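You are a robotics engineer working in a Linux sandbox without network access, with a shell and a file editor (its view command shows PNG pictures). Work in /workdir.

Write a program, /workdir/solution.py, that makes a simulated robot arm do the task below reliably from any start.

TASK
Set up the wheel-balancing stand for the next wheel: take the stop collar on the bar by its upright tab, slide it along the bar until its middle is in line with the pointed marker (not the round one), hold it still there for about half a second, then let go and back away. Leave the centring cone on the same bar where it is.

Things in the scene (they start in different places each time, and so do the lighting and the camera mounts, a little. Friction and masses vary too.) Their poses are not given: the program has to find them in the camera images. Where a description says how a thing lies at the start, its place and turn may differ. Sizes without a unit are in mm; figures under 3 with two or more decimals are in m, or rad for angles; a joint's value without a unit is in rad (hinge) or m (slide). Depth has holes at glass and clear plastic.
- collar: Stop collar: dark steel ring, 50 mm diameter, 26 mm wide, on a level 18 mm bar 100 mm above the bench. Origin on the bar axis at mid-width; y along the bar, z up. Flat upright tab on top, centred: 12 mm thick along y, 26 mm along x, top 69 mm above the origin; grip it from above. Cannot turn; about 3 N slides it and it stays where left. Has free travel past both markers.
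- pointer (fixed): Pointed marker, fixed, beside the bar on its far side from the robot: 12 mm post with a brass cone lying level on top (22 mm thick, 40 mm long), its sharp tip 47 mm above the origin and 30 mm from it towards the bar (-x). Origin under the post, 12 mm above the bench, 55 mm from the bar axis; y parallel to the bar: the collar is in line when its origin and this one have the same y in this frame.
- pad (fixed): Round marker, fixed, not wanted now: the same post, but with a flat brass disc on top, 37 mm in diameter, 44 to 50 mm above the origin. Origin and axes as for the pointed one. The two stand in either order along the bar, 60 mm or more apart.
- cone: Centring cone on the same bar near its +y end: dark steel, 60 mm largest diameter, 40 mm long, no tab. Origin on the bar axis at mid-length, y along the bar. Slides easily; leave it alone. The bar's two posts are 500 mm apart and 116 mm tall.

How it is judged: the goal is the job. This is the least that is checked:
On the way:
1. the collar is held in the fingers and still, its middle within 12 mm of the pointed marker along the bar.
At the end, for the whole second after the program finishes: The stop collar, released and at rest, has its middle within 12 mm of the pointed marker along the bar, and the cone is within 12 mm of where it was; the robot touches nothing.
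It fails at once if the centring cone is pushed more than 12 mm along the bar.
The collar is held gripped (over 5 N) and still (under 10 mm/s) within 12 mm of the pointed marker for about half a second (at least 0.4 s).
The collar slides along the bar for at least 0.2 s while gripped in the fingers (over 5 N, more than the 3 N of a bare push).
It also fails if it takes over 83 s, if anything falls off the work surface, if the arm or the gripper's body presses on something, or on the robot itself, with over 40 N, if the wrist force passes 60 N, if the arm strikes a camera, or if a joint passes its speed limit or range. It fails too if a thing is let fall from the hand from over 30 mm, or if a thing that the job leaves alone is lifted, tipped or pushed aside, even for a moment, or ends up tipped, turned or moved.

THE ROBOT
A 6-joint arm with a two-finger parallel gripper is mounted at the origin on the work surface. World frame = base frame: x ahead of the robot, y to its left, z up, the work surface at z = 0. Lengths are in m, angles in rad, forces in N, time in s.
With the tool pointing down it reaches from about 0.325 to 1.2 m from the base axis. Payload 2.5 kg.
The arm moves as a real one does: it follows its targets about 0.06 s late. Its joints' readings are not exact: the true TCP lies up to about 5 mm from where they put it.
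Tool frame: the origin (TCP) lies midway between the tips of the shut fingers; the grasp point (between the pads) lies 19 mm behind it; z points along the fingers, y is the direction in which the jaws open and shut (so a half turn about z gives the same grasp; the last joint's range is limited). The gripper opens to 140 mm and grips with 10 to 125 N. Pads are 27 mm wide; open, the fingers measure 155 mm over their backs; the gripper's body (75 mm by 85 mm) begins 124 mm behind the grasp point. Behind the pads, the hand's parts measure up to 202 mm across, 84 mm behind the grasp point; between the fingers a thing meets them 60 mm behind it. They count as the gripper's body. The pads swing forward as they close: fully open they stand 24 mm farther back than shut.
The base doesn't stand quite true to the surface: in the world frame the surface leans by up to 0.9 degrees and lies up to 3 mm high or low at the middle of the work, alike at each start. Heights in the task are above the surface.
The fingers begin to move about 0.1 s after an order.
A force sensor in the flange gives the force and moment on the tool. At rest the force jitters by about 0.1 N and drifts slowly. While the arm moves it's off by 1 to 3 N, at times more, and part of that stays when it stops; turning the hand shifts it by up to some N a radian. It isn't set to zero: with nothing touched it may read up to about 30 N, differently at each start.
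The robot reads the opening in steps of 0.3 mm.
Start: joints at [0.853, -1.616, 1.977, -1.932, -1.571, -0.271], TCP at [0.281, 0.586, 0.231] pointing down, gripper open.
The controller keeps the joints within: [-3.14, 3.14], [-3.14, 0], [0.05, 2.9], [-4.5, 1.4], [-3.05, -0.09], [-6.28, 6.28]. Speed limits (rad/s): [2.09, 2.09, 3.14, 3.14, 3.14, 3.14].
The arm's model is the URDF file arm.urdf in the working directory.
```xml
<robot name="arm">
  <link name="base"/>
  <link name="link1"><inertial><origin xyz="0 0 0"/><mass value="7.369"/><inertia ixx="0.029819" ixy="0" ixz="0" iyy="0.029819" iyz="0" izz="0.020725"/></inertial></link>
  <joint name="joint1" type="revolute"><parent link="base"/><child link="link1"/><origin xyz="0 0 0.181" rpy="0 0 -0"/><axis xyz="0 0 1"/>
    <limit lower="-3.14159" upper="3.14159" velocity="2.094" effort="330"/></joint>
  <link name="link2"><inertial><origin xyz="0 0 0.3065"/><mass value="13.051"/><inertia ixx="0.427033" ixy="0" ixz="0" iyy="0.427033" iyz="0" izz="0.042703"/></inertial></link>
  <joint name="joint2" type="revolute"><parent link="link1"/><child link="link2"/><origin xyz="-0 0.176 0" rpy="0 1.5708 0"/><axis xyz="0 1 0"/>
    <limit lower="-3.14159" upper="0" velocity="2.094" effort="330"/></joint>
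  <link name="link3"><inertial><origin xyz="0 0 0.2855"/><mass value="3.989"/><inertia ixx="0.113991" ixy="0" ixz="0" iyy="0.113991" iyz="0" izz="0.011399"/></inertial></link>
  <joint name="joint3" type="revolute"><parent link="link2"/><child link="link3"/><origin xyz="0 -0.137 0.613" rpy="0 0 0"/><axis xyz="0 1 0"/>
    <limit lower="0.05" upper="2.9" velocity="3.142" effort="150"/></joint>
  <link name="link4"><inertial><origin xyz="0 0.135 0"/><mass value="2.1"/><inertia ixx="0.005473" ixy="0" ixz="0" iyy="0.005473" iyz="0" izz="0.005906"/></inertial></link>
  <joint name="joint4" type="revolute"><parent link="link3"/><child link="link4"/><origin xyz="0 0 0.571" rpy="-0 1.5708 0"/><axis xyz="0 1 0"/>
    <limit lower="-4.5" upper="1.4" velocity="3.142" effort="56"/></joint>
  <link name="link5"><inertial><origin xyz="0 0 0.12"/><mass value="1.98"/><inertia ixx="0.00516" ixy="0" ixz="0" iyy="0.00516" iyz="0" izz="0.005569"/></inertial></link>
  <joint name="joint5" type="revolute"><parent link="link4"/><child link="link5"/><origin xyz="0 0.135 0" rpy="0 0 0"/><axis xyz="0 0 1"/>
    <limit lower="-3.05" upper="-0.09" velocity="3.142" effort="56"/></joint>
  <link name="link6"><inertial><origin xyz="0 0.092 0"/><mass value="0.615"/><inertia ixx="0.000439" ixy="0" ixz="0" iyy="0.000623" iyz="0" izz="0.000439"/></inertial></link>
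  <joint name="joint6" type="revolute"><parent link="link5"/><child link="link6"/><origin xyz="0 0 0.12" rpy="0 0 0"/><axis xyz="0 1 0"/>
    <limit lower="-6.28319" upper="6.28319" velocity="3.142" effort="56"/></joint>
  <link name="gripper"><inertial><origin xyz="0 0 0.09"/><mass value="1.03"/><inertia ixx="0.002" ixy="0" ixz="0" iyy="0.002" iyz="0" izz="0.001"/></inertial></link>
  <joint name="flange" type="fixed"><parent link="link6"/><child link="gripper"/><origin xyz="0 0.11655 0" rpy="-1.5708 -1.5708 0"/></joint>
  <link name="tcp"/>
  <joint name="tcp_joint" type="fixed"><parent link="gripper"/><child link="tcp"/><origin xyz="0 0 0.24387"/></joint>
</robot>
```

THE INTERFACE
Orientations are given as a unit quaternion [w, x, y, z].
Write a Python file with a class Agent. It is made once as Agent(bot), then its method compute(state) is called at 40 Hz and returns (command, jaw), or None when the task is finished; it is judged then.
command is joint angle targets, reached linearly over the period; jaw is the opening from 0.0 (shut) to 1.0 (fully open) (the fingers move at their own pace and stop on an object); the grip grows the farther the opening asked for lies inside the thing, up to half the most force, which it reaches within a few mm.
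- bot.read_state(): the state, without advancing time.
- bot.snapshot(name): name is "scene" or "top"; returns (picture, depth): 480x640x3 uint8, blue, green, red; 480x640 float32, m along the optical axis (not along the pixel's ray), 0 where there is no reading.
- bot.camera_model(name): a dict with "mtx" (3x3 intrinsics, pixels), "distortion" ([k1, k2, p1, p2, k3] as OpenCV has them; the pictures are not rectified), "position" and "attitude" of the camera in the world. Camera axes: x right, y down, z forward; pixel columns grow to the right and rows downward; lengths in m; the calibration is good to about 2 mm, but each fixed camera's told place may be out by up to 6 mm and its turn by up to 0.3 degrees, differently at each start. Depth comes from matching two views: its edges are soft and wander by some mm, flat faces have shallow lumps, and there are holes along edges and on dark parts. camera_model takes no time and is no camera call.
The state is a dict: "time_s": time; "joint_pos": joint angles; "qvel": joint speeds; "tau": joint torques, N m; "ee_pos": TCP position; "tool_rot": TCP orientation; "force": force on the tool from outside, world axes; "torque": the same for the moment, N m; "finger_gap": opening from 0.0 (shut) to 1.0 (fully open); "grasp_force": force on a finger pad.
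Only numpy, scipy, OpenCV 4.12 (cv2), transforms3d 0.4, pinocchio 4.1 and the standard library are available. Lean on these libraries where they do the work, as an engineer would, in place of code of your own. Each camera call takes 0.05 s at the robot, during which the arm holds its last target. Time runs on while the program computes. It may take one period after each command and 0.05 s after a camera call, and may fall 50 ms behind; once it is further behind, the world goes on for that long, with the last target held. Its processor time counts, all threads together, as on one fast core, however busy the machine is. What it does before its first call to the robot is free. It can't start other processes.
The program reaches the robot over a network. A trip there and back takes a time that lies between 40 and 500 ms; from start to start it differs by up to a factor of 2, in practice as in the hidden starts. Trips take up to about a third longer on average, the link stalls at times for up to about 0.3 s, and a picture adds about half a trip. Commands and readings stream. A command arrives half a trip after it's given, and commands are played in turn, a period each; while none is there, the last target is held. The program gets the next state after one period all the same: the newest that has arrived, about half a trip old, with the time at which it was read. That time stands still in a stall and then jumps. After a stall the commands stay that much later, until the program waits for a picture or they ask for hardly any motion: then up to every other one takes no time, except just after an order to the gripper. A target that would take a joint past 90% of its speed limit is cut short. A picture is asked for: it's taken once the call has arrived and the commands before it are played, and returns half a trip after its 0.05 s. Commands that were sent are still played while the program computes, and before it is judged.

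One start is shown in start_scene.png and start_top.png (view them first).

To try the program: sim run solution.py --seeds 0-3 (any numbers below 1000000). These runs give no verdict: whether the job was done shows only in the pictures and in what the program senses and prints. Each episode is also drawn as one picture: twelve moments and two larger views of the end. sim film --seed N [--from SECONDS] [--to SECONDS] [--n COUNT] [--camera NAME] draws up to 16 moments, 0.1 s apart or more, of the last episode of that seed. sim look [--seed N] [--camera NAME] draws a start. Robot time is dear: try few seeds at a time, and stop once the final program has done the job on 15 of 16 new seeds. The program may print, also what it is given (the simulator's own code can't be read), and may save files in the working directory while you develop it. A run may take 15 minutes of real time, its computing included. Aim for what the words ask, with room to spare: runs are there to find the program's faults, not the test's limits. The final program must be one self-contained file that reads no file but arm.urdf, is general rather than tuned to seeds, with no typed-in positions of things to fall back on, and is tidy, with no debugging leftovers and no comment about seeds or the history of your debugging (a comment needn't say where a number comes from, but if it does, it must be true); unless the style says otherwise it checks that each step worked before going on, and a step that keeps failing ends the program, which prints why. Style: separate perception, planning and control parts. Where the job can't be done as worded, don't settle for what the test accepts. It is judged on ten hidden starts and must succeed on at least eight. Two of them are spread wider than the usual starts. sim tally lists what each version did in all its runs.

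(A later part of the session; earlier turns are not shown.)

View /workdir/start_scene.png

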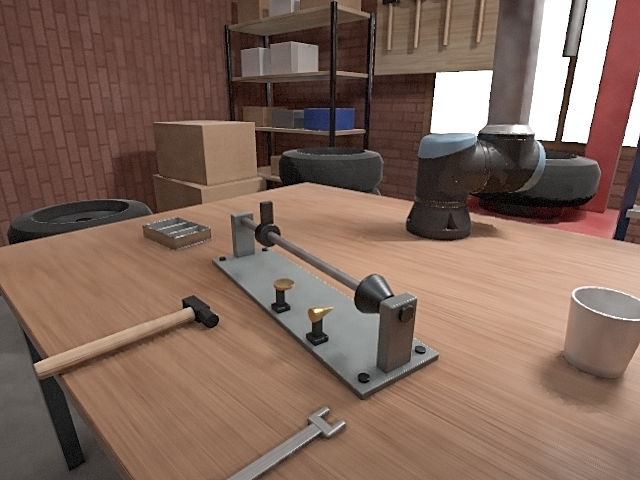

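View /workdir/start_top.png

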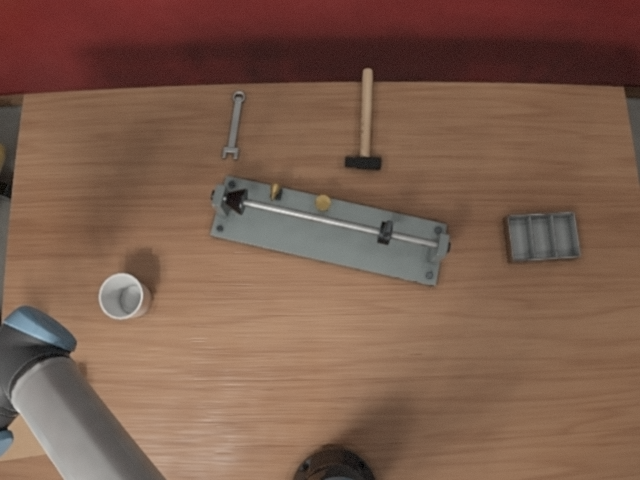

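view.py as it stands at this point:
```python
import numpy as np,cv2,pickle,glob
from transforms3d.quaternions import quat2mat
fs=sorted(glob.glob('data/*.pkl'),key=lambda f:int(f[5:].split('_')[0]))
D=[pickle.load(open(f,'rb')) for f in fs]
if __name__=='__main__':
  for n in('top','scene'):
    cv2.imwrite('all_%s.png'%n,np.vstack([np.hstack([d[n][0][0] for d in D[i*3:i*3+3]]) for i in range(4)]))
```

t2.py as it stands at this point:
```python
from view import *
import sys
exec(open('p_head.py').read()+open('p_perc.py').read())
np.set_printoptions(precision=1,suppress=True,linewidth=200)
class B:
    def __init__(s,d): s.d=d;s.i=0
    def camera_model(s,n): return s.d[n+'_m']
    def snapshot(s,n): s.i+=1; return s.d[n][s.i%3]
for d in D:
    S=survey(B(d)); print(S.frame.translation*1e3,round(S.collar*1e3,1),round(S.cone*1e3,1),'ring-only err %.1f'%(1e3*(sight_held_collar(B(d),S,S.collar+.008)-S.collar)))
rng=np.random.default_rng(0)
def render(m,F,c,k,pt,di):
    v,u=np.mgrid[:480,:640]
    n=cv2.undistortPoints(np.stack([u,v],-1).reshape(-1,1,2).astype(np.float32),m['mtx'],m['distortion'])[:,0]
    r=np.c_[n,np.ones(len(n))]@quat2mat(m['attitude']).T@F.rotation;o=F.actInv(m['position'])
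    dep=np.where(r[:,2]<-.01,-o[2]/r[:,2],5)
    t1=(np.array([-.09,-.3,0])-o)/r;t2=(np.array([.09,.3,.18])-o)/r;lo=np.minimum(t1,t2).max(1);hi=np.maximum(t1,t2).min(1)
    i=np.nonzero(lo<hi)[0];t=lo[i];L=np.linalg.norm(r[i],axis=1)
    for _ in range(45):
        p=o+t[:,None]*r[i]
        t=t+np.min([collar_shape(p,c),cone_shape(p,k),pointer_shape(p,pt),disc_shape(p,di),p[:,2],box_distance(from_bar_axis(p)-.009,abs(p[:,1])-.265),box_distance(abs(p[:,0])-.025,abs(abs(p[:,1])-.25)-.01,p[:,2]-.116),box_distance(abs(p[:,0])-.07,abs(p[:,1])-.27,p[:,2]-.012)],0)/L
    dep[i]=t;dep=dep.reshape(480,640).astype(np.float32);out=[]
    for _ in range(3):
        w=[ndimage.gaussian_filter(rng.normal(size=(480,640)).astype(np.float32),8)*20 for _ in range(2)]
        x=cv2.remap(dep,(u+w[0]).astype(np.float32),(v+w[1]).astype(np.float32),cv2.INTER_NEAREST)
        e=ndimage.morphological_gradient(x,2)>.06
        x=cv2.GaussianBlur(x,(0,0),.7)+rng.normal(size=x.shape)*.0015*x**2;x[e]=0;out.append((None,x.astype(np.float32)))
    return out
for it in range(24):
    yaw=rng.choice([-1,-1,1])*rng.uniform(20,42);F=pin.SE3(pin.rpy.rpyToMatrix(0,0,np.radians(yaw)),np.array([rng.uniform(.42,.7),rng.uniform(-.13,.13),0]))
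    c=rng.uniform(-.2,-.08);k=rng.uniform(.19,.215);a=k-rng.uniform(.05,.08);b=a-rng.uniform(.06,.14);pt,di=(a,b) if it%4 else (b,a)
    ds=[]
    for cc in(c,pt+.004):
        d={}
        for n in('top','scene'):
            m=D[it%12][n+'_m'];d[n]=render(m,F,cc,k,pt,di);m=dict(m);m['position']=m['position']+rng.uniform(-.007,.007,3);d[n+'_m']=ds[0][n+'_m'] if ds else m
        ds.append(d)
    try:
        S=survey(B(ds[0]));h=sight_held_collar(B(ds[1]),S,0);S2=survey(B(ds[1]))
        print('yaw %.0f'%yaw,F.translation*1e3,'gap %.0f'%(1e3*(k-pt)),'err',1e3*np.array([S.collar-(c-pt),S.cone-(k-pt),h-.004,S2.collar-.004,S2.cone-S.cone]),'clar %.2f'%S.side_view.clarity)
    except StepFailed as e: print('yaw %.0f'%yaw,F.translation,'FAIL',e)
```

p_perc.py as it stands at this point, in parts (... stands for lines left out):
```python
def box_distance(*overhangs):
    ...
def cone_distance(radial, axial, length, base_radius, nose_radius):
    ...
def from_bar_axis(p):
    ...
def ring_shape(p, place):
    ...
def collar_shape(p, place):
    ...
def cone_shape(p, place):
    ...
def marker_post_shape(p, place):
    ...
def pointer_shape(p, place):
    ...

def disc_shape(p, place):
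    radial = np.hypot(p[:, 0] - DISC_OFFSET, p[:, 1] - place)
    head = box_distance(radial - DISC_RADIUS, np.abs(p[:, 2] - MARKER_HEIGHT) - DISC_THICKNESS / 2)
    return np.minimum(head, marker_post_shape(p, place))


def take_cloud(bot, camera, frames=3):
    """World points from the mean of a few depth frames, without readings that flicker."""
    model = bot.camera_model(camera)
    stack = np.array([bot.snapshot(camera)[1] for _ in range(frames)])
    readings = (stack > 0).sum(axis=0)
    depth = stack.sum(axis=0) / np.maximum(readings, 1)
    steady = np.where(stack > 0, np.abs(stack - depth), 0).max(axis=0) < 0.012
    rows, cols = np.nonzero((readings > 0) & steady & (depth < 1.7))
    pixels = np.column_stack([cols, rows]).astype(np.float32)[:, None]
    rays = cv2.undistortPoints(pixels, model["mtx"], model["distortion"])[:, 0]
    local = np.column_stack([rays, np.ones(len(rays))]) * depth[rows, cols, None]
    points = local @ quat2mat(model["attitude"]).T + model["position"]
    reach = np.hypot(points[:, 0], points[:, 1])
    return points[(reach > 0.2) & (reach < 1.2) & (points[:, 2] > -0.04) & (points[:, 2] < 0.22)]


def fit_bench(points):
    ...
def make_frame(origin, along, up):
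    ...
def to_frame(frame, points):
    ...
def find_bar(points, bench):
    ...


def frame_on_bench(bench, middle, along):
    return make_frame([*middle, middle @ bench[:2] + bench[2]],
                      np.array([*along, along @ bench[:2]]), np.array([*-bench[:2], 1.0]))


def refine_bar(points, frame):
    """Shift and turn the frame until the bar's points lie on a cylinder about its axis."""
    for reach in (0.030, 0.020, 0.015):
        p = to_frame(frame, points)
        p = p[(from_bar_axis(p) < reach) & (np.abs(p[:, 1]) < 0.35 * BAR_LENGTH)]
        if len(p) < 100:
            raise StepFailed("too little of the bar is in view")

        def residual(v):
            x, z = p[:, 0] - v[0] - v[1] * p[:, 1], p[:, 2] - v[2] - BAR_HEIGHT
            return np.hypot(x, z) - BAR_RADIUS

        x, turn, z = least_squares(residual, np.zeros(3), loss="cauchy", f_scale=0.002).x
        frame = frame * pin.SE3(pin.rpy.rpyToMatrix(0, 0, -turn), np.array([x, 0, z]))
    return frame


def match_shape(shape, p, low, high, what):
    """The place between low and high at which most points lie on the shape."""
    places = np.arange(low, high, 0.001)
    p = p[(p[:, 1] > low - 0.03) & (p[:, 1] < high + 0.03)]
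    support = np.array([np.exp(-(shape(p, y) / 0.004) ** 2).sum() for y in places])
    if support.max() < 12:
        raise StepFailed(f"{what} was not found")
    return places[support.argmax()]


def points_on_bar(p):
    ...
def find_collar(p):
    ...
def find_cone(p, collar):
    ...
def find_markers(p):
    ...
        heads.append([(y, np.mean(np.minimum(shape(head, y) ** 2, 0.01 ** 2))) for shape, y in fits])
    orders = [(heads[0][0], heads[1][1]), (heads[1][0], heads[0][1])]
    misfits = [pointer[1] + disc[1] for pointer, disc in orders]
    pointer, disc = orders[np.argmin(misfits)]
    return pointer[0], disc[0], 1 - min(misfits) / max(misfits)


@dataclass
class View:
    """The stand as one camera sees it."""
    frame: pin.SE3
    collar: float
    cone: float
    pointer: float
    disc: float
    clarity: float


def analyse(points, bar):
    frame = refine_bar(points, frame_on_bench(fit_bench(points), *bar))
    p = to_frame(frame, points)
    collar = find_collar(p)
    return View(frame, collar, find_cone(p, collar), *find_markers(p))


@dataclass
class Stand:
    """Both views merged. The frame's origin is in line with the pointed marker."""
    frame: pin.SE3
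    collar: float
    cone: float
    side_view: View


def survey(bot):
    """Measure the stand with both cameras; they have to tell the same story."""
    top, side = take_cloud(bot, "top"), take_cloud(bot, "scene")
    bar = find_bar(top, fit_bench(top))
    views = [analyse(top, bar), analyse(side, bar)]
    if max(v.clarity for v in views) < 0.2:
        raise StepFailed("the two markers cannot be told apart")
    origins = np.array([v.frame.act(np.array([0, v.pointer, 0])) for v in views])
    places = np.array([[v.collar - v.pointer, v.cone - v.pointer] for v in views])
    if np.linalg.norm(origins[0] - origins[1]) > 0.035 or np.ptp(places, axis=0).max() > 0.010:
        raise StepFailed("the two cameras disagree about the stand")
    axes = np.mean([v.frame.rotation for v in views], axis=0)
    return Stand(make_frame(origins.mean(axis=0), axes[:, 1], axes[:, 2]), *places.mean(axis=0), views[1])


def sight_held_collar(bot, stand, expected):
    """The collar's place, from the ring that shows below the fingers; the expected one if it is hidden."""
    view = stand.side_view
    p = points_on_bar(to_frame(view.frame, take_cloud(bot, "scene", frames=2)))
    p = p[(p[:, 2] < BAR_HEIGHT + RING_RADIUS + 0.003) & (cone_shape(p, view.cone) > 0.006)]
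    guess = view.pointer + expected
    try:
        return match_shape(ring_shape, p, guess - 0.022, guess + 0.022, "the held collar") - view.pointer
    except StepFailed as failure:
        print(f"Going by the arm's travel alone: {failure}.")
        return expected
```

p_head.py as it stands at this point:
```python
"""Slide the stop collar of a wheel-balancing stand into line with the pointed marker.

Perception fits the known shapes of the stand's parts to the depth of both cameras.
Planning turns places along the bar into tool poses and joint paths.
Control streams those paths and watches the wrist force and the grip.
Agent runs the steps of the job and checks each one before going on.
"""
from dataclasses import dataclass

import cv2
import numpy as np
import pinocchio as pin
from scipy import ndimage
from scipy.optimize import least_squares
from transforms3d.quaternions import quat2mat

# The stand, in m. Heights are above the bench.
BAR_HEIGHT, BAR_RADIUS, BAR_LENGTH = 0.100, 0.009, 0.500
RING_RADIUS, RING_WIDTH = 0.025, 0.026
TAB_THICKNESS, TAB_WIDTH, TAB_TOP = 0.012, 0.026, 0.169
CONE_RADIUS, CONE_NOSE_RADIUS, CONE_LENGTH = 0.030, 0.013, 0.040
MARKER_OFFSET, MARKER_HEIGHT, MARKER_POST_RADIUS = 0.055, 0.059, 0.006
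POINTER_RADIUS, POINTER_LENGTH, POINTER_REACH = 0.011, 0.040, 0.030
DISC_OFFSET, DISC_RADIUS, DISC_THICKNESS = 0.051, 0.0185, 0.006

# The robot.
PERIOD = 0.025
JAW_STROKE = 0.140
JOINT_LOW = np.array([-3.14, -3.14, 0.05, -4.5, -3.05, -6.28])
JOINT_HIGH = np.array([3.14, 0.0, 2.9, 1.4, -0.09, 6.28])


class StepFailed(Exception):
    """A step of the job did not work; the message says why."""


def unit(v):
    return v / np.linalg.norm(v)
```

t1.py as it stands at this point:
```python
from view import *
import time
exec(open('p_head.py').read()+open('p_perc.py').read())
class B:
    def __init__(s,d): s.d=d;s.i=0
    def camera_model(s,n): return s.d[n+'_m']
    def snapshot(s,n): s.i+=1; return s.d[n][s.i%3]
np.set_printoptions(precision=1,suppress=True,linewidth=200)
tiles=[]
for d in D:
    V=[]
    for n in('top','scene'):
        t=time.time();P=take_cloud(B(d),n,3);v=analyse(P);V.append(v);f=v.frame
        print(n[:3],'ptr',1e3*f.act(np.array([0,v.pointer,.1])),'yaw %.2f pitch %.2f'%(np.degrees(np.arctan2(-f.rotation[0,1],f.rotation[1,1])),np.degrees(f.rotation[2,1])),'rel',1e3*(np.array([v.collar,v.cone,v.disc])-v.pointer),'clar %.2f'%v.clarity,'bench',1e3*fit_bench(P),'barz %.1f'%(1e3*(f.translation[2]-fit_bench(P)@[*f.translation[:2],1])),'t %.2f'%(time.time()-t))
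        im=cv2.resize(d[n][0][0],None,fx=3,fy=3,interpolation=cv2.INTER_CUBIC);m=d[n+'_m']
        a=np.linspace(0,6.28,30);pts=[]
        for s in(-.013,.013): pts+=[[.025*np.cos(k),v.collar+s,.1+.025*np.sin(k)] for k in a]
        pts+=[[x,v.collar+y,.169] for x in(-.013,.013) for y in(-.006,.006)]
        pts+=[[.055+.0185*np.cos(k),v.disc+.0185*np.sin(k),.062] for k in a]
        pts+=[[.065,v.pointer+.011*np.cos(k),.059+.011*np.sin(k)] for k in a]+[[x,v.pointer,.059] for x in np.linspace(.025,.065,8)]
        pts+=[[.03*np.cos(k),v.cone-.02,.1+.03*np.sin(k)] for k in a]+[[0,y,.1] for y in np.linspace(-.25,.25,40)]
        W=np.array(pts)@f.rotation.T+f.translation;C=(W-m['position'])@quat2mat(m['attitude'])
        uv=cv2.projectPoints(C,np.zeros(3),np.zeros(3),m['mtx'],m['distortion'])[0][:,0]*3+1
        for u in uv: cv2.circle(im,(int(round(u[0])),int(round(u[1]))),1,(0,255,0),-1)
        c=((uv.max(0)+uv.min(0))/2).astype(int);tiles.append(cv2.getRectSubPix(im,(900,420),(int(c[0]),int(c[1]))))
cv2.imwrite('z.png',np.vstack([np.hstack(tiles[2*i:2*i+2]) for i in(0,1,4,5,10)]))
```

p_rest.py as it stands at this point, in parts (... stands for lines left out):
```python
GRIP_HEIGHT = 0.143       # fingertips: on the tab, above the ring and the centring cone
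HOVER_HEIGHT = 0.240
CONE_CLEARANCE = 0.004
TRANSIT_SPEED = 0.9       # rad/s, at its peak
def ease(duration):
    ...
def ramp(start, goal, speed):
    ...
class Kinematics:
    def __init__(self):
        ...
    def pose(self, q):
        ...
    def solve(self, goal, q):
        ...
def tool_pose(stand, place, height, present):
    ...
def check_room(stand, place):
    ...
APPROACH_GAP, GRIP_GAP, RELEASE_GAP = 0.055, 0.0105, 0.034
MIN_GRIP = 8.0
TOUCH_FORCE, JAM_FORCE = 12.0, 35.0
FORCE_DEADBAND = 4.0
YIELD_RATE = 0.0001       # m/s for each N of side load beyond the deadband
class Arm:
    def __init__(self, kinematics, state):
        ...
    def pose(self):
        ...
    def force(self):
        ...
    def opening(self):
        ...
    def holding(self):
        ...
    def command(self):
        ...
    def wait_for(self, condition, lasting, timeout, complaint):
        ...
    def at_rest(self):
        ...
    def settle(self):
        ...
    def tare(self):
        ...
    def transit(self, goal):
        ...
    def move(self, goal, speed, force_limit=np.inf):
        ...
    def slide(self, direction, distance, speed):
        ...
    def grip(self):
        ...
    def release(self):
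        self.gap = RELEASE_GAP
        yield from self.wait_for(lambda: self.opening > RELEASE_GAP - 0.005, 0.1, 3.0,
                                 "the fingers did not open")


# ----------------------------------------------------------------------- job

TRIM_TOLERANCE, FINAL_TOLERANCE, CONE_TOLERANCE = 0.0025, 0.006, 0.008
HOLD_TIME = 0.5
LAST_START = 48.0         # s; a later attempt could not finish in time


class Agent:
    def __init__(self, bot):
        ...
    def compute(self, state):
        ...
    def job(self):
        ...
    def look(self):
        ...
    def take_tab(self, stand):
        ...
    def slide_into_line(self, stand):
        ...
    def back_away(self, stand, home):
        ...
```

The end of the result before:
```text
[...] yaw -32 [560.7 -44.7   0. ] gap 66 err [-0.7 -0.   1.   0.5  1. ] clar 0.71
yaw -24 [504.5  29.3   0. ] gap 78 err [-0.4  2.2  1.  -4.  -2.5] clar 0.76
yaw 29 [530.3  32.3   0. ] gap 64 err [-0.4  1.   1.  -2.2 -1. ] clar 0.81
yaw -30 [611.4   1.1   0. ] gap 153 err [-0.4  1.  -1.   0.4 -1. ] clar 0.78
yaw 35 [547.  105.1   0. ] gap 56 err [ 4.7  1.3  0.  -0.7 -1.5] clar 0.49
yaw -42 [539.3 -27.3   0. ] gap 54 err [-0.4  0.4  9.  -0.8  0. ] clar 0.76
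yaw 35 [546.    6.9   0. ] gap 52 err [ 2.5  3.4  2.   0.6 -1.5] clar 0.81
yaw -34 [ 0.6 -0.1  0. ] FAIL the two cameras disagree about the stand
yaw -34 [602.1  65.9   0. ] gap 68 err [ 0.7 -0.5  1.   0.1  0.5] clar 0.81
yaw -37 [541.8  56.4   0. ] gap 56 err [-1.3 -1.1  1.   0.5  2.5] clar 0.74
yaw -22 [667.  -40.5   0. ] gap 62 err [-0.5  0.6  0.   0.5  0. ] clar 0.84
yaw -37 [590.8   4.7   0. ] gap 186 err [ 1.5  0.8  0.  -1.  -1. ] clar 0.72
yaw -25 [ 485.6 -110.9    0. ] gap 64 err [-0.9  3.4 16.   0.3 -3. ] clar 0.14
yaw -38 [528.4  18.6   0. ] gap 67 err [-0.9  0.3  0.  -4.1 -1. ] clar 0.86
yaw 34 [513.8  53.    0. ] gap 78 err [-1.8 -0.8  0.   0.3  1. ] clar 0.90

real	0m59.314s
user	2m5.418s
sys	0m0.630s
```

```bash
cd /workdir; python3 - <<'E'
s=open('t2.py').read()
s=s[:s.index("    try:\n        S=survey(B(ds[0]))")]+"    ALL.append((yaw,F.homogeneous,c,k,pt,di,ds))\npickle.dump(ALL,open('synth.pkl','wb'))\n"
s=s.replace("for it in range(24)","ALL=[]\nfor it in range(40)")
open('gen.py','w').write(s)
E
python3 gen.py >/dev/null; cat > t3.py <<'E'
from view import *
exec(open('p_head.py').read()+open('p_perc.py').read())
np.set_printoptions(precision=1,suppress=True,linewidth=200)
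class B:
    def __init__(s,d): s.d=d;s.i=0
    def camera_model(s,n): return s.d[n+'_m']
    def snapshot(s,n): s.i+=1; return s.d[n][s.i%3]
for d in D:
    S=survey(B(d)); print(round(S.collar*1e3,1),round(S.cone*1e3,1),'ring %.1f'%(1e3*(sight_held_collar(B(d),S,S.collar+.008)-S.collar)),end=' | ')
print()
for it,(yaw,F,c,k,pt,di,ds) in enumerate(pickle.load(open('synth.pkl','rb'))):
    bad=False
    try:
        S=survey(B(ds[0]));h=sight_held_collar(B(ds[1]),S,0);S2=survey(B(ds[1]))
        e=1e3*np.array([S.collar-(c-pt),S.cone-(k-pt),h-.004,S2.collar-.004,S2.cone-S.cone]);bad=abs(e).max()>4.5
        if bad:print(it,'yaw %.0f'%yaw,'gap %.0f'%(1e3*(k-pt)),'err',e)
    except StepFailed as e: print(it,'yaw %.0f'%yaw,'FAIL',e);bad=True
    if bad:
      print('   true',1e3*np.array([c,k,pt,di]))
      for d in ds:
        P=[take_cloud(B(d),n) for n in('top','scene')];bar=find_bar(P[0],fit_bench(P[0]))
        for p in P:
          try:v=analyse(p,bar);G=pin.SE3(F).actInv(v.frame);print('   ',G.translation*1e3,np.degrees(pin.rpy.matrixToRpy(G.rotation)),1e3*np.array([v.collar,v.cone,v.pointer,v.disc]),'%.2f'%v.clarity)
          except StepFailed as e: print('   ',e)
E
python3 t3.py
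```

```text
-126.3 186.0 ring 0.0 | -292.3 93.0 ring -1.0 | -158.1 188.5 ring 1.0 | -128.6 188.5 ring -1.0 | -180.1 178.5 ring 0.0 | -257.2 65.0 ring -1.0 | -274.7 64.0 ring -2.0 | -100.5 170.0 ring 0.0 | -242.6 98.5 ring -1.0 | -261.2 96.5 ring -2.0 | -256.7 65.5 ring 0.0 | -250.1 92.5 ring -1.0 | 
0 yaw 26 FAIL the two cameras disagree about the stand
   true [-102.4  212.8   26.3  144.6]
    [-5.3  5.  -0.1] [0.  0.  0.1] [-104.5  213.    27.   138. ] 0.64
    [21.4  5.2  7. ] [ 0.   0.  -0.2] [-109.8  192.    21.   140. ] 0.51
    [-4.8  5.   0.2] [ 0.  -0.   0.3] [ 29.9 211.   23.  145. ] 0.69
    [21.5  5.2  7. ] [-0.   0.  -0.1] [ 20.5 188.   21.  140. ] 0.44
2 yaw -40 FAIL the two cameras disagree about the stand
   true [-172.   212.   133.4   63.6]
    [-7.3 -0.3 -0.4] [ 0. -0. -0.] [-174.8  212.   133.    61. ] 0.68
    [ 1.6 -0.4  6.7] [ 0.  -0.   0.1] [-179.3  205.   126.    56. ] 0.75
    [-8.1 -2.3 -0.3] [0. 0. 0.] [138.2 215.  135.   68. ] 0.63
    [ 0.2 -2.4 24. ] [-0.   0.   0.1] [132.3 212.   69.  130. ] 0.00
5 yaw 39 gap 60 err [-0.4  2.3  5.   2.9  0.5]
   true [-190.4  195.2  135.     4. ]
    [-1.1 -5.5 -0.5] [-0.  0.  0.] [-186.9  199.   136.    10. ] 0.76
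    [20.1 -5.7 -6.5] [0. 0. 0.] [-191.7  199.   137.     7. ] 0.51
    [-0.9 -3.5 -0.4] [0.  0.  0.3] [140.3 197.  133.    2. ] 0.65
    [ 3.9 -3.6 -5.4] [ 0.  -0.   0.1] [139.4 195.  133.    3. ] 0.79
7 yaw -41 FAIL the two cameras disagree about the stand
   true [-129.7  198.6  124.1   53.6]
    [-8.2  1.5 -3.8] [ 0.  -0.  -0.3] [-130.1  199.   123.    58. ] 0.73
    [ 5.5  1.6 20.8] [-0. -0. -0.] [-128.9  207.    64.   128. ] 0.02
    [-8.1  3.5 -3.8] [0. 0. 0.] [126.4 196.  123.   53. ] 0.82
    [ 4.5  3.6 20.5] [-0.  -0.   0.8] [127.2 204.  124.   62. ] 0.00
13 yaw 35 gap 56 err [ 4.7  1.3  0.  -0.7 -1.5]
   true [-87.8 198.6 142.4  82. ]
    [-5.  -2.3 -1.1] [-0.  -0.  -0.6] [-88. 199. 142.  87.] 0.75
    [17.8 -2.5  2.3] [-0. -0.  0.] [-80. 199. 141.  81.] 0.49
    [-5.  -0.3 -1. ] [0.  0.  0.2] [143.2 196.  141.   83. ] 0.77
    [17.6 -0.5  2.6] [ 0.  -0.  -0.1] [144.3 197.  140.   79. ] 0.51
14 yaw -42 gap 54 err [-0.4  0.4  9.  -0.8  0. ]
   true [-126.4  194.7  140.6   60.5]
    [-0.7 -2.6 -0.1] [ 0.   0.  -0.4] [-129.1  192.   139.    54. ] 0.76
    [-2.5 -2.5 -7.5] [0.  0.  0.1] [-120.8  202.   146.    67. ] 0.76
    [-0.4 -6.9 -0. ] [-0.  -0.  -0.1] [147.2 197.  143.   66. ] 0.74
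    [-1.5 -6.9 -7.9] [ 0.   0.  -0.7] [154.1 207.  152.   72. ] 0.73
16 yaw -34 FAIL the two cameras disagree about the stand
   true [-195.   192.4   67.8  139.3]
    [-6.1 -5.2  6.1] [0. 0. 0.] [-196.3  194.    68.   145. ] 0.75
    [ 7. -5. -7.] [-0.  -0.   0.2] [-189.1  199.    75.   146. ] 0.83
    [-5.5 -1.1  6.2] [0. 0. 0.] [ 68.2 190.   65.  134. ] 0.73
    [ 4.5 -1.  10.5] [0.  0.  1.2] [ 74. 202. 146.  72.] 0.09
21 yaw -25 gap 64 err [-0.9  3.4 16.   0.3 -3. ]
   true [-98.5 205.7 142.1   5.2]
    [-5.1  7.3 -0.5] [ 0.  -0.  -0.2] [-99.8 205.  139.    0. ] 0.76
    [11.2  7.3 15.1] [-0.  -0.  -0.4] [-105.4  207.   139.     4. ] 0.14
    [-5.3  5.3 -0.7] [-0.   0.   0.1] [146.8 205.  143.    2. ] 0.74
    [ 1.9  5.3 -0.1] [ 0.  -0.  -0.1] [141.8 203.  137.    0. ] 0.83
25 yaw -22 gap 51 err [-5.1 -1.7 -8.  -2.7  3. ]
   true [-91.4 193.1 141.9  64.8]
    [ 8.  -4.8 -1.8] [-0.  0.  0.] [-89.7 195.  146.   69. ] 0.75
    [11.4 -4.8  4.3] [-0.  0.  0.] [-88.3 203.  153.   76. ] 0.31
    [ 7.2 -2.8 -1.9] [-0.   0.  -0.1] [146.3 194.  141.   64. ] 0.80
    [ 4.8 -2.8 -4.7] [-0.   0.  -3.9] [147.3 202.  150.   75. ] 0.36
29 yaw -37 gap 61 err [-0.9 -0.6 13.  -0.3  2.5]
   true [-134.4  201.7  141.1   22.7]
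    [-0.6 -4.3  4.4] [-0.   0.   0.1] [-139.3  197.   138.    15. ] 0.76
    [ 0.9 -4.3  2.1] [ 0.  -0.  -0.1] [-125.3  211.   150.    32. ] 0.60
    [-0.  -9.2  4.5] [-0.   0.  -0.1] [145.8 204.  143.   27. ] 0.75
    [ 0.9 -9.2  1.5] [ 0.  -0.   0.2] [158.5 218.  154.   35. ] 0.69
```

```bash
cd /workdir; python3 - <<'E'
s=open('p_perc.py').read()
a=s.index('def refine_bar'); b=s.index('def match_shape')
s=s[:a]+'''def refine_bar(points, frame):
    """Shift and turn the frame on the bench until the bar's points lie on a cylinder about its axis."""
    p = to_frame(frame, points)
    p = p[(np.abs(p[:, 0]) < 0.04) & (np.abs(p[:, 1]) < 0.35 * BAR_LENGTH)
          & (np.abs(p[:, 2] - BAR_HEIGHT) < BAR_RADIUS + 0.004)]
    if len(p) < 100:
        raise StepFailed("too little of the bar is in view")

    def residual(v):
        return np.hypot(p[:, 0] - v[0] - v[1] * p[:, 1], p[:, 2] - BAR_HEIGHT) - BAR_RADIUS

    starts = np.median(p[:, 0]) + BAR_RADIUS * np.array([-0.7, 0, 0.7])
    fits = [least_squares(residual, [x, 0.0], loss="cauchy", f_scale=0.002) for x in starts]
    shift, turn = min(fits, key=lambda fit: fit.cost).x
    return frame * pin.SE3(pin.rpy.rpyToMatrix(0, 0, -turn), np.array([shift, 0, 0]))


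'''+s[b:]
s=s.replace('''    p = p[(p[:, 2] < BAR_HEIGHT + RING_RADIUS + 0.003) & (cone_shape(p, view.cone) > 0.006)]
''','''    eye = view.frame.actInv(np.asarray(bot.camera_model("scene")["position"]))
    p = p[(p[:, 2] < BAR_HEIGHT + RING_RADIUS + 0.003) & clear_of_cone(p, eye, view.cone)]
''')
s=s.replace('''def sight_held_collar''','''def clear_of_cone(p, eye, cone):
    """Which points are seen past the centring cone, clear of the smear round its rim."""
    base = cone - CONE_LENGTH / 2
    crossing = p + (eye - p) * ((base - p[:, 1]) / (eye[1] - p[:, 1]))[:, None]
    return from_bar_axis(crossing) > CONE_RADIUS + 0.005


def sight_held_collar''')
open('p_perc.py','w').write(s)
E
python3 t3.py
```

```text
-126.3 185.5 ring 0.0 | -291.9 93.0 ring -2.0 | -158.1 188.5 ring 1.0 | -128.6 188.0 ring -1.0 | -179.6 178.5 ring 1.0 | -257.0 65.0 ring -1.0 | -274.8 64.0 ring -2.0 | -100.7 170.0 ring 1.0 | -241.9 99.0 ring 0.0 | -260.6 95.5 ring 0.0 | -256.7 65.5 ring 0.0 | -249.6 92.5 ring -1.0 | 
0 yaw 26 FAIL the two cameras disagree about the stand
   true [-102.4  212.8   26.3  144.6]
    [-5.2  5.   0.5] [0.  0.  0.2] [-104.5  212.    28.   138. ] 0.57
    [4.8 5.1 5.3] [ 0.   0.  -0.1] [-109.6  206.    19.   138. ] 0.74
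    [-4.8  5.   0.5] [ 0.  -0.   0.3] [ 29.9 211.   23.  145. ] 0.69
    [21.3  5.2  5.4] [-0.   0.  -0.1] [ 20.5 188.   21.  139. ] 0.48
7 yaw -41 FAIL the two cameras disagree about the stand
   true [-129.7  198.6  124.1   53.6]
    [-8.1  1.5 -3.3] [ 0.  -0.  -0.3] [-129.4  199.   123.    58. ] 0.70
    [6.  1.6 3.8] [-0.  -0.  -0.9] [-128.6  200.   127.    55. ] 0.79
    [-8.1  3.5 -3.4] [0.  0.  0.1] [126.4 196.  123.   53. ] 0.78
    [1.5 3.6 3.8] [-0.  -0.   2.9] [126.9 206.  118.   53. ] 0.39
```

```bash
cd /workdir; python3 - <<'E'
s=open('p_perc.py').read()
a=s.index('def refine_bar'); b=s.index('def match_shape')
s=s[:a]+'''def refine_bar(cloud, frame):
    """Shift and turn the frame on the bench until its y axis lies under the bar's axis."""
    p = to_frame(frame, cloud.points)
    p = p[(np.abs(p[:, 0]) < 0.04) & (np.abs(p[:, 1]) < 0.4 * BAR_LENGTH)
          & (np.abs(p[:, 2] - BAR_HEIGHT) < BAR_RADIUS + 0.004)]
    if len(p) < 100:
        raise StepFailed("too little of the bar is in view")
    # The near half of a cylinder lies on average pi/4 of its radius in front of the axis.
    towards_eye = unit(frame.actInv(cloud.eye)[[0, 2]] - [0, BAR_HEIGHT])
    x = p[:, 0] - towards_eye[0] * BAR_RADIUS * np.pi / 4
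    slices = np.round(p[:, 1] / 0.01)
    filled = np.unique(slices)
    turn, shift = stats.siegelslopes(ndimage.median(x, slices, filled), filled * 0.01)
    return frame * pin.SE3(pin.rpy.rpyToMatrix(0, 0, -turn), np.array([shift, 0, 0]))


'''+s[b:]
s=s.replace("ndimage.median(x, slices, filled)","[np.median(x[slices == k]) for k in filled]")
s=s.replace('''def take_cloud''','''@dataclass
class Cloud:
    """World points and the place they were seen from."""
    points: np.ndarray
    eye: np.ndarray


def take_cloud''')
s=s.replace('''    return points[(reach > 0.2) & (reach < 1.2) & (points[:, 2] > -0.04) & (points[:, 2] < 0.22)]
''','''    inside = (reach > 0.2) & (reach < 1.2) & (points[:, 2] > -0.04) & (points[:, 2] < 0.22)
    return Cloud(points[inside], np.asarray(model["position"], float))
''')
s=s.replace('''def analyse(points, bar):
    frame = refine_bar(points, frame_on_bench(fit_bench(points), *bar))
    p = to_frame(frame, points)''','''def analyse(cloud, bar):
    frame = refine_bar(cloud, frame_on_bench(fit_bench(cloud.points), *bar))
    p = to_frame(frame, cloud.points)''')
s=s.replace("find_bar(top, fit_bench(top))","find_bar(top.points, fit_bench(top.points))")
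s=s.replace('''    p = points_on_bar(to_frame(view.frame, take_cloud(bot, "scene", frames=2)))
    eye = view.frame.actInv(np.asarray(bot.camera_model("scene")["position"]))
''','''    cloud = take_cloud(bot, "scene", frames=2)
    p = points_on_bar(to_frame(view.frame, cloud.points))
    eye = view.frame.actInv(cloud.eye)
''')
open('p_perc.py','w').write(s)
s=open('p_head.py').read().replace("from scipy import ndimage\nfrom scipy.optimize import least_squares","from scipy import ndimage, stats");open('p_head.py','w').write(s)
s=open('t3.py').read().replace("find_bar(P[0],fit_bench(P[0]))","find_bar(P[0].points,fit_bench(P[0].points))");open('t3.py','w').write(s)
s=open('t1.py').read().replace("v=analyse(P)","bar=find_bar(P.points,fit_bench(P.points)) if n=='top' else bar;v=analyse(P,bar);P=P.points");open('t1.py','w').write(s)
E
python3 t3.py; python3 t1.py | cut -c1-95
```

```text
-126.8 184.5 ring 0.0 | -292.4 91.5 ring -1.0 | -158.6 187.0 ring 1.0 | -128.6 187.0 ring -1.0 | -180.6 176.0 ring 1.0 | -257.5 63.5 ring -1.0 | -274.7 63.0 ring -2.0 | -100.7 169.0 ring 1.0 | -242.0 98.0 ring 0.0 | -260.5 94.5 ring -1.0 | -256.7 64.5 ring 0.0 | -249.6 92.0 ring -1.0 | 
7 yaw -41 FAIL the two cameras disagree about the stand
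   true [-129.7  198.6  124.1   53.6]
    [-9.1  1.5 -3.3] [ 0.  -0.  -0.1] [-129.4  199.   124.    57. ] 0.71
    [5.3 1.6 3.8] [-0.  -0.  -0.3] [-128.7  200.   126.    55. ] 0.81
    [-9.4  3.5 -3.4] [0.  0.  0.4] [126.4 196.  124.   45. ] 0.75
    [2.9 3.6 3.8] [-0.  -0.   1.8] [127.2 208.  120.   52. ] 0.69
14 yaw -42 gap 54 err [-0.5 -1.1 -5.  -1.9  3.5]
   true [-126.4  194.7  140.6   60.5]
    [-0.7 -2.6  0.4] [ 0.   0.  -0.3] [-129.1  191.   139.    60. ] 0.72
    [-2.8 -2.5 -6.7] [ 0.   0.  -0.1] [-120.8  200.   146.    69. ] 0.71
    [-1.4 -6.9  0.4] [-0.  -0.   0.1] [147.2 197.  143.   66. ] 0.70
    [ 0.3 -6.9 -6.8] [ 0.   0.  -1.4] [154. 213. 154.  75.] 0.73
16 yaw -34 FAIL the two cameras disagree about the stand
   true [-195.   192.4   67.8  139.3]
    [-7.1 -5.2  6.8] [ 0.   0.  -0.1] [-196.4  193.    68.   145. ] 0.67
    [ 6.  -5.  -6.5] [-0.  -0.   0.7] [-189.1  199.    73.   145. ] 0.79
    [-6.4 -1.2  6.8] [0. 0. 0.] [ 68.2 190.   65.  134. ] 0.70
    [-1.8 -1.1 -6.6] [0.  0.  2.9] [ 73.8 205.   65.  145. ] 0.13
27 yaw 28 FAIL the two cameras disagree about the stand
   true [-93.1 193.9 140.8  12.8]
    [ 7.   4.1 -1.3] [-0. -0.  0.] [-95.9 192.  139.   16. ] 0.78
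    [ 8.5  4.1 -0.9] [-0.   0.  -0.1] [-95.4 188.  138.    9. ] 0.66
    [ 5.6  0.7 -1.4] [0.  0.  0.8] [145. 195. 136.  10.] 0.60
    [ 9.   0.7 -0.9] [-0.   0.  -0.2] [144.9 190.  141.   13. ] 0.75
32 yaw -23 gap 191 err [-1.3 -1.1 -1.   3.2  5. ]
   true [-180.8  200.1    9.   128.4]
    [-7.4 -3.8  6.2] [-0.   0.   0.1] [-178.5  204.    13.   129. ] 0.82
    [-1.4 -3.7  7. ] [-0.   0.   0.1] [-171.8  208.    19.   138. ] 0.67
    [-8.5 -0.4  6.2] [ 0.  -0.  -0.1] [ 12.4 201.    3.  126. ] 0.71
    [-2.3 -0.2  7.1] [-0.  -0.   0.1] [ 18.9 206.   14.  134. ] 0.62
top ptr [464.6 120.4 101.9] yaw 18.12 pitch 0.72 rel [-126.6  185.   103. ] clar 0.52 bench [ 9
sce ptr [470.7 115.4  98.4] yaw 17.92 pitch 0.54 rel [-127.1  184.   105. ] clar 0.65 bench [11
top ptr [613.2 168.6 108. ] yaw -20.04 pitch 0.74 rel [-291.9   91.   -93. ] clar 0.46 bench [ 
sce ptr [611.7 168.7 108.7] yaw -19.39 pitch 0.99 rel [-292.8   92.   -90. ] clar 0.53 bench [ 
top ptr [467.9  63.2 101.1] yaw -8.98 pitch 0.73 rel [-158.9  186.    80. ] clar 0.48 bench [ 8
sce ptr [470.6  60.  105.1] yaw -8.70 pitch 0.62 rel [-158.3  188.    84. ] clar 0.48 bench [7.
top ptr [571.8  71.1 107.8] yaw 3.53 pitch 0.51 rel [-127.5  187.   113. ] clar 0.41 bench [7. 
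sce ptr [572.5  77.2 101.2] yaw 3.37 pitch 0.50 rel [-129.7  187.   116. ] clar 0.57 bench [ 9.
top ptr [600.3  75.3 108.1] yaw -16.31 pitch 0.86 rel [-181.9  175.    77. ] clar 0.36 bench [ 
sce ptr [595.5  77.6 103. ] yaw -16.27 pitch 0.96 rel [-179.4  177.    83. ] clar 0.51 bench [ 
top ptr [625.6  66.5  94. ] yaw -17.15 pitch 0.78 rel [-257.1   63.  -122. ] clar 0.40 bench [ 
sce ptr [630.1  65.1 108. ] yaw -16.87 pitch 0.70 rel [-258.   64. -126.] clar 0.51 bench [ 6.5
top ptr [482.2 118.8 100.8] yaw -10.93 pitch 0.78 rel [-273.7   65.  -101. ] clar 0.54 bench [1
sce ptr [477.5 125.7 104.9] yaw -11.50 pitch 0.78 rel [-275.8   61.  -106. ] clar 0.57 bench [ 
top ptr [525.  -23.8 101.4] yaw -4.75 pitch 0.55 rel [-101.9  169.   104. ] clar 0.49 bench [11
sce ptr [526.3 -26.3 102.7] yaw -5.13 pitch 0.79 rel [-99.4 169.  106. ] clar 0.47 bench [10.9 
top ptr [444.2 130.1 106.6] yaw 11.54 pitch 0.54 rel [-242.   97.  -88.] clar 0.56 bench [ 9.6 
sce ptr [445.6 132.7 101.2] yaw 11.56 pitch 0.33 rel [-241.9   99.   -86. ] clar 0.56 bench [12
top ptr [600.6  58.1 105. ] yaw 11.08 pitch 0.47 rel [-258.5   94.   -58. ] clar 0.36 bench [10
sce ptr [592.2  55.9 102. ] yaw 11.12 pitch 0.75 rel [-262.5   95.   -65. ] clar 0.54 bench [10
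top ptr [506.2  94.  105.1] yaw -18.70 pitch 0.64 rel [-257.4   64.  -114. ] clar 0.57 bench [6
sce ptr [513.7  94.8 105.3] yaw -19.01 pitch 0.63 rel [-256.   65. -111.] clar 0.47 bench [7.6 
top ptr [561.6 155.2 102.1] yaw -14.18 pitch 0.98 rel [-248.9   92.  -118. ] clar 0.55 bench [ 
sce ptr [562.  156.2 102.8] yaw -14.37 pitch 0.95 rel [-250.4   92.  -112. ] clar 0.55 bench [1
```

```bash
cd /workdir; python3 - <<'E'
s=open('p_perc.py').read()
s=s.replace("def refine_bar(cloud, frame):","def refine_bar(cloud, frame, max_turn):")
a=s.index('    slices = np.round'); b=s.index('    return frame * pin.SE3(pin.rpy')
s=s[:a]+'''    shift, turn = least_squares(lambda v: x - v[0] - v[1] * p[:, 1], [np.median(x), 0.0],
                                bounds=([-0.05, -max_turn], [0.05, max_turn]),
                                loss="cauchy", f_scale=0.008).x
'''+s[b:]
s=s.replace('''def analyse(cloud, bar):
    frame = refine_bar(cloud, frame_on_bench(fit_bench(cloud.points), *bar))''','''def analyse(cloud, middle, along, max_turn):
    frame = refine_bar(cloud, frame_on_bench(fit_bench(cloud.points), middle, along), max_turn)''')
a=s.index('def survey'); b=s.index('def clear_of_cone')
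s=s[:a]+'''def survey(bot):
    """Measure the stand with both cameras; they have to tell the same story."""
    above, beside = take_cloud(bot, "top"), take_cloud(bot, "scene")
    top = analyse(above, *find_bar(above.points, fit_bench(above.points)), max_turn=0.06)
    # The side camera may see the bar nearly end-on, so it starts from the top camera's line.
    side = analyse(beside, top.frame.translation[:2], unit(top.frame.rotation[:2, 1]), max_turn=0.01)
    if max(top.clarity, side.clarity) < 0.2:
        raise StepFailed("the two markers cannot be told apart")
    origins = np.array([v.frame.act(np.array([0, v.pointer, 0])) for v in (top, side)])
    collars = [v.collar - v.pointer for v in (top, side)]
    if np.linalg.norm(origins[0] - origins[1]) > 0.04 or np.ptp(collars) > 0.012:
        raise StepFailed("the two cameras disagree about the stand")
    axes = (top.frame.rotation + side.frame.rotation) / 2
    frame = make_frame(origins.mean(axis=0), axes[:, 1], axes[:, 2])
    return Stand(frame, np.mean(collars), top.cone - top.pointer, side)


'''+s[b:]
open('p_perc.py','w').write(s)
s=open('p_head.py').read().replace("from scipy import ndimage, stats","from scipy import ndimage\nfrom scipy.optimize import least_squares");open('p_head.py','w').write(s)
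s=open('t3.py').read().replace("analyse(p,bar)","analyse(p,*bar,.02)");open('t3.py','w').write(s)
s=open('t1.py').read().replace("else bar;v=analyse(P,bar)","else (v.frame.translation[:2],v.frame.rotation[:2,1]);v=analyse(P,*bar,.06 if n=='top' else .01)");open('t1.py','w').write(s)
E
python3 t3.py | grep -v '^  '; python3 t1.py | cut -c1-95
```

```text
-126.8 185.0 ring 0.0 | -292.4 91.0 ring -1.0 | -158.5 186.0 ring 1.0 | -128.6 187.0 ring -1.0 | -181.1 176.0 ring 0.0 | -258.1 63.0 ring -2.0 | -274.8 65.0 ring -2.0 | -101.2 169.0 ring 0.0 | -242.4 97.0 ring -1.0 | -260.5 94.0 ring -1.0 | -256.7 64.0 ring 0.0 | -250.1 92.0 ring -1.0 | 
3 yaw 28 gap 75 err [-0.9 -4.2  0.   1.   6. ]
14 yaw -42 gap 54 err [-1.  -2.1 -6.  -0.8  2. ]
21 yaw -25 gap 64 err [ 0.6  2.4 -5.  -0.7 -6. ]
25 yaw -22 gap 51 err [-2.1 -4.2 -4.  -0.3  5. ]
27 yaw 28 gap 53 err [ 0.4 -0.   1.   2.4  6. ]
32 yaw -23 gap 191 err [-1.8 -1.1 -1.   3.3  8. ]
top ptr [464.8 120.5 101.9] yaw 18.13 pitch 0.72 rel [-126.6  185.   103. ] clar 0.53 bench [ 9
sce ptr [471.2 115.5  98.4] yaw 17.56 pitch 0.55 rel [-127.  182.  105.] clar 0.63 bench [11.3 
top ptr [612.6 168.8 108. ] yaw -19.76 pitch 0.74 rel [-291.9   91.   -93. ] clar 0.46 bench [ 
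sce ptr [611.6 168.7 108.7] yaw -19.25 pitch 0.99 rel [-292.8   92.   -90. ] clar 0.53 bench [ 
top ptr [468.1  63.2 101.1] yaw -8.83 pitch 0.73 rel [-158.9  186.    80. ] clar 0.48 bench [ 8
sce ptr [471.2  59.9 105.1] yaw -9.40 pitch 0.62 rel [-158.2  184.    84. ] clar 0.47 bench [7.
top ptr [572.6  71.2 107.8] yaw 3.43 pitch 0.51 rel [-127.5  187.   113. ] clar 0.47 bench [7. 
sce ptr [572.9  77.3 101.2] yaw 3.15 pitch 0.50 rel [-129.6  186.   116. ] clar 0.59 bench [ 9.
top ptr [600.9  75.1 108.1] yaw -16.51 pitch 0.86 rel [-181.9  176.    78. ] clar 0.40 bench [ 
sce ptr [596.4  78.3 103. ] yaw -17.08 pitch 0.97 rel [-180.3  173.    83. ] clar 0.51 bench [ 
top ptr [626.3  66.3  94. ] yaw -17.23 pitch 0.78 rel [-257.1   63.  -122. ] clar 0.40 bench [ 
sce ptr [633.3  65.3 108.1] yaw -17.74 pitch 0.70 rel [-259.   58. -126.] clar 0.48 bench [ 6.5
top ptr [482.8 118.6 100.8] yaw -11.01 pitch 0.78 rel [-273.7   65.  -101. ] clar 0.53 bench [1
sce ptr [478.2 125.6 104.9] yaw -11.58 pitch 0.78 rel [-275.9   60.  -106. ] clar 0.54 bench [ 
top ptr [525.8 -23.9 101.5] yaw -4.83 pitch 0.55 rel [-101.9  169.   104. ] clar 0.51 bench [11
sce ptr [528.  -25.5 102.7] yaw -5.40 pitch 0.79 rel [-100.4  165.   105. ] clar 0.47 bench [10
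top ptr [444.6 130.2 106.6] yaw 11.48 pitch 0.54 rel [-242.   97.  -87.] clar 0.56 bench [ 9.6 
sce ptr [446.5 134.  101.2] yaw 11.13 pitch 0.34 rel [-242.9   96.   -87. ] clar 0.54 bench [12
top ptr [601.4  58.2 105. ] yaw 10.95 pitch 0.48 rel [-258.6   94.   -58. ] clar 0.39 bench [10
sce ptr [593.9  56.3 102. ] yaw 10.48 pitch 0.76 rel [-262.5   91.   -65. ] clar 0.51 bench [10
top ptr [506.9  93.8 105.1] yaw -18.78 pitch 0.64 rel [-257.4   64.  -113. ] clar 0.58 bench [6
sce ptr [513.3  94.8 105.3] yaw -18.75 pitch 0.63 rel [-256.   66. -111.] clar 0.47 bench [7.6 
top ptr [561.7 155.2 102.1] yaw -14.10 pitch 0.98 rel [-248.9   92.  -118. ] clar 0.55 bench [ 
sce ptr [563.  156.9 102.9] yaw -14.63 pitch 0.95 rel [-251.4   89.  -112. ] clar 0.51 bench [1
```

```bash
cd /workdir; python3 - <<'E'
s=open('p_perc.py').read()
a=s.index('    p = p[(np.abs(p[:, 0]) < 0.04) & (np.abs(p[:, 1]) < 0.4 *'); b=s.index('    if len(p) < 100:\n        raise StepFailed("too little')
s=s[:a]+'''    p = p[(np.abs(p[:, 0]) < 0.04) & (np.abs(p[:, 1]) < 0.44 * BAR_LENGTH)]
    slices = np.round(p[:, 1] / 0.01)
    covered = np.unique(slices[p[:, 2] > BAR_HEIGHT + BAR_RADIUS + 0.009])
    bare = ~np.isin(slices, covered[:, None] + [-1, 0, 1])
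    p = p[bare & (np.abs(p[:, 2] - BAR_HEIGHT) < BAR_RADIUS + 0.004)]
'''+s[b:]
open('p_perc.py','w').write(s)
s=open('p_rest.py').read().replace("0.0025, 0.006, 0.008","0.0025, 0.006, 0.010");open('p_rest.py','w').write(s)
E
python3 t3.py | grep -v '^  '; python3 t1.py | cut -c1-95;cat p_head.py p_perc.py p_rest.py > solution.py; cat solution.py logtail.py > dev.py
```

```text
-126.3 185.0 ring 0.0 | -292.4 91.0 ring -1.0 | -158.6 186.0 ring 1.0 | -128.6 187.0 ring -1.0 | -180.6 176.0 ring 1.0 | -257.6 63.0 ring -1.0 | -274.8 65.0 ring -2.0 | -100.7 169.0 ring 1.0 | -242.4 97.0 ring -1.0 | -260.0 94.0 ring 0.0 | -256.7 64.0 ring 0.0 | -249.6 92.0 ring -1.0 | 
3 yaw 28 gap 75 err [-0.9 -4.2  0.   0.5  5. ]
21 yaw -25 gap 64 err [ 1.6  2.4  0.   0.3 -5. ]
27 yaw 28 gap 53 err [-0.1 -0.   0.   1.4  5. ]
32 yaw -23 gap 191 err [-1.3 -0.1 -1.   3.7  7. ]
top ptr [464.9 120.5 101.9] yaw 18.07 pitch 0.72 rel [-126.6  185.   103. ] clar 0.53 bench [ 9
sce ptr [470.  114.1  98.4] yaw 17.98 pitch 0.54 rel [-126.1  186.   106. ] clar 0.68 bench [11
top ptr [612.3 168.9 108. ] yaw -19.58 pitch 0.74 rel [-291.9   91.   -94. ] clar 0.46 bench [ 
sce ptr [611.  168.9 108.7] yaw -19.41 pitch 0.99 rel [-292.8   93.   -90. ] clar 0.52 bench [ 
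top ptr [468.3  63.2 101.1] yaw -8.76 pitch 0.73 rel [-158.9  186.    80. ] clar 0.48 bench [ 8
sce ptr [469.5  60.2 105.1] yaw -8.82 pitch 0.62 rel [-158.2  189.    84. ] clar 0.46 bench [7.
top ptr [572.9  71.2 107.8] yaw 3.54 pitch 0.51 rel [-127.5  187.   113. ] clar 0.48 bench [7. 
sce ptr [571.7  77.2 101.2] yaw 3.34 pitch 0.50 rel [-129.7  189.   116. ] clar 0.57 bench [ 9.
top ptr [601.2  75.  108.1] yaw -16.45 pitch 0.86 rel [-181.9  176.    78. ] clar 0.41 bench [ 
sce ptr [594.6  77.8 103. ] yaw -16.39 pitch 0.96 rel [-179.4  178.    83. ] clar 0.51 bench [ 
top ptr [626.6  66.2  94. ] yaw -17.25 pitch 0.78 rel [-257.1   63.  -122. ] clar 0.39 bench [ 
sce ptr [629.6  65.4 108. ] yaw -17.01 pitch 0.70 rel [-258.1   64.  -125. ] clar 0.50 bench [ 
top ptr [482.5 118.7 100.8] yaw -10.85 pitch 0.78 rel [-273.6   65.  -101. ] clar 0.55 bench [1
sce ptr [476.2 126.  104.9] yaw -11.42 pitch 0.78 rel [-275.9   63.  -106. ] clar 0.60 bench [ 
top ptr [525.9 -23.9 101.5] yaw -4.92 pitch 0.55 rel [-101.9  169.   104. ] clar 0.52 bench [11
sce ptr [525.5 -26.3 102.7] yaw -4.80 pitch 0.78 rel [-99.4 171.  105. ] clar 0.45 bench [10.9 
top ptr [444.4 130.1 106.6] yaw 11.68 pitch 0.54 rel [-242.   97.  -87.] clar 0.57 bench [ 9.6 
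sce ptr [444.8 133.6 101.2] yaw 11.35 pitch 0.34 rel [-242.9   99.   -87. ] clar 0.56 bench [12
top ptr [601.3  58.2 105. ] yaw 11.15 pitch 0.47 rel [-258.6   94.   -58. ] clar 0.40 bench [10
sce ptr [591.5  54.8 101.9] yaw 11.08 pitch 0.75 rel [-261.5   97.   -64. ] clar 0.57 bench [10
top ptr [506.8  93.9 105.1] yaw -18.69 pitch 0.64 rel [-257.4   64.  -113. ] clar 0.58 bench [6
sce ptr [512.8  95.  105.3] yaw -18.99 pitch 0.63 rel [-256.   66. -110.] clar 0.48 bench [7.6 
top ptr [561.9 155.1 102.1] yaw -14.12 pitch 0.98 rel [-248.9   92.  -117. ] clar 0.55 bench [ 
sce ptr [561.2 156.4 102.8] yaw -14.45 pitch 0.95 rel [-250.4   93.  -113. ] clar 0.55 bench [1
```

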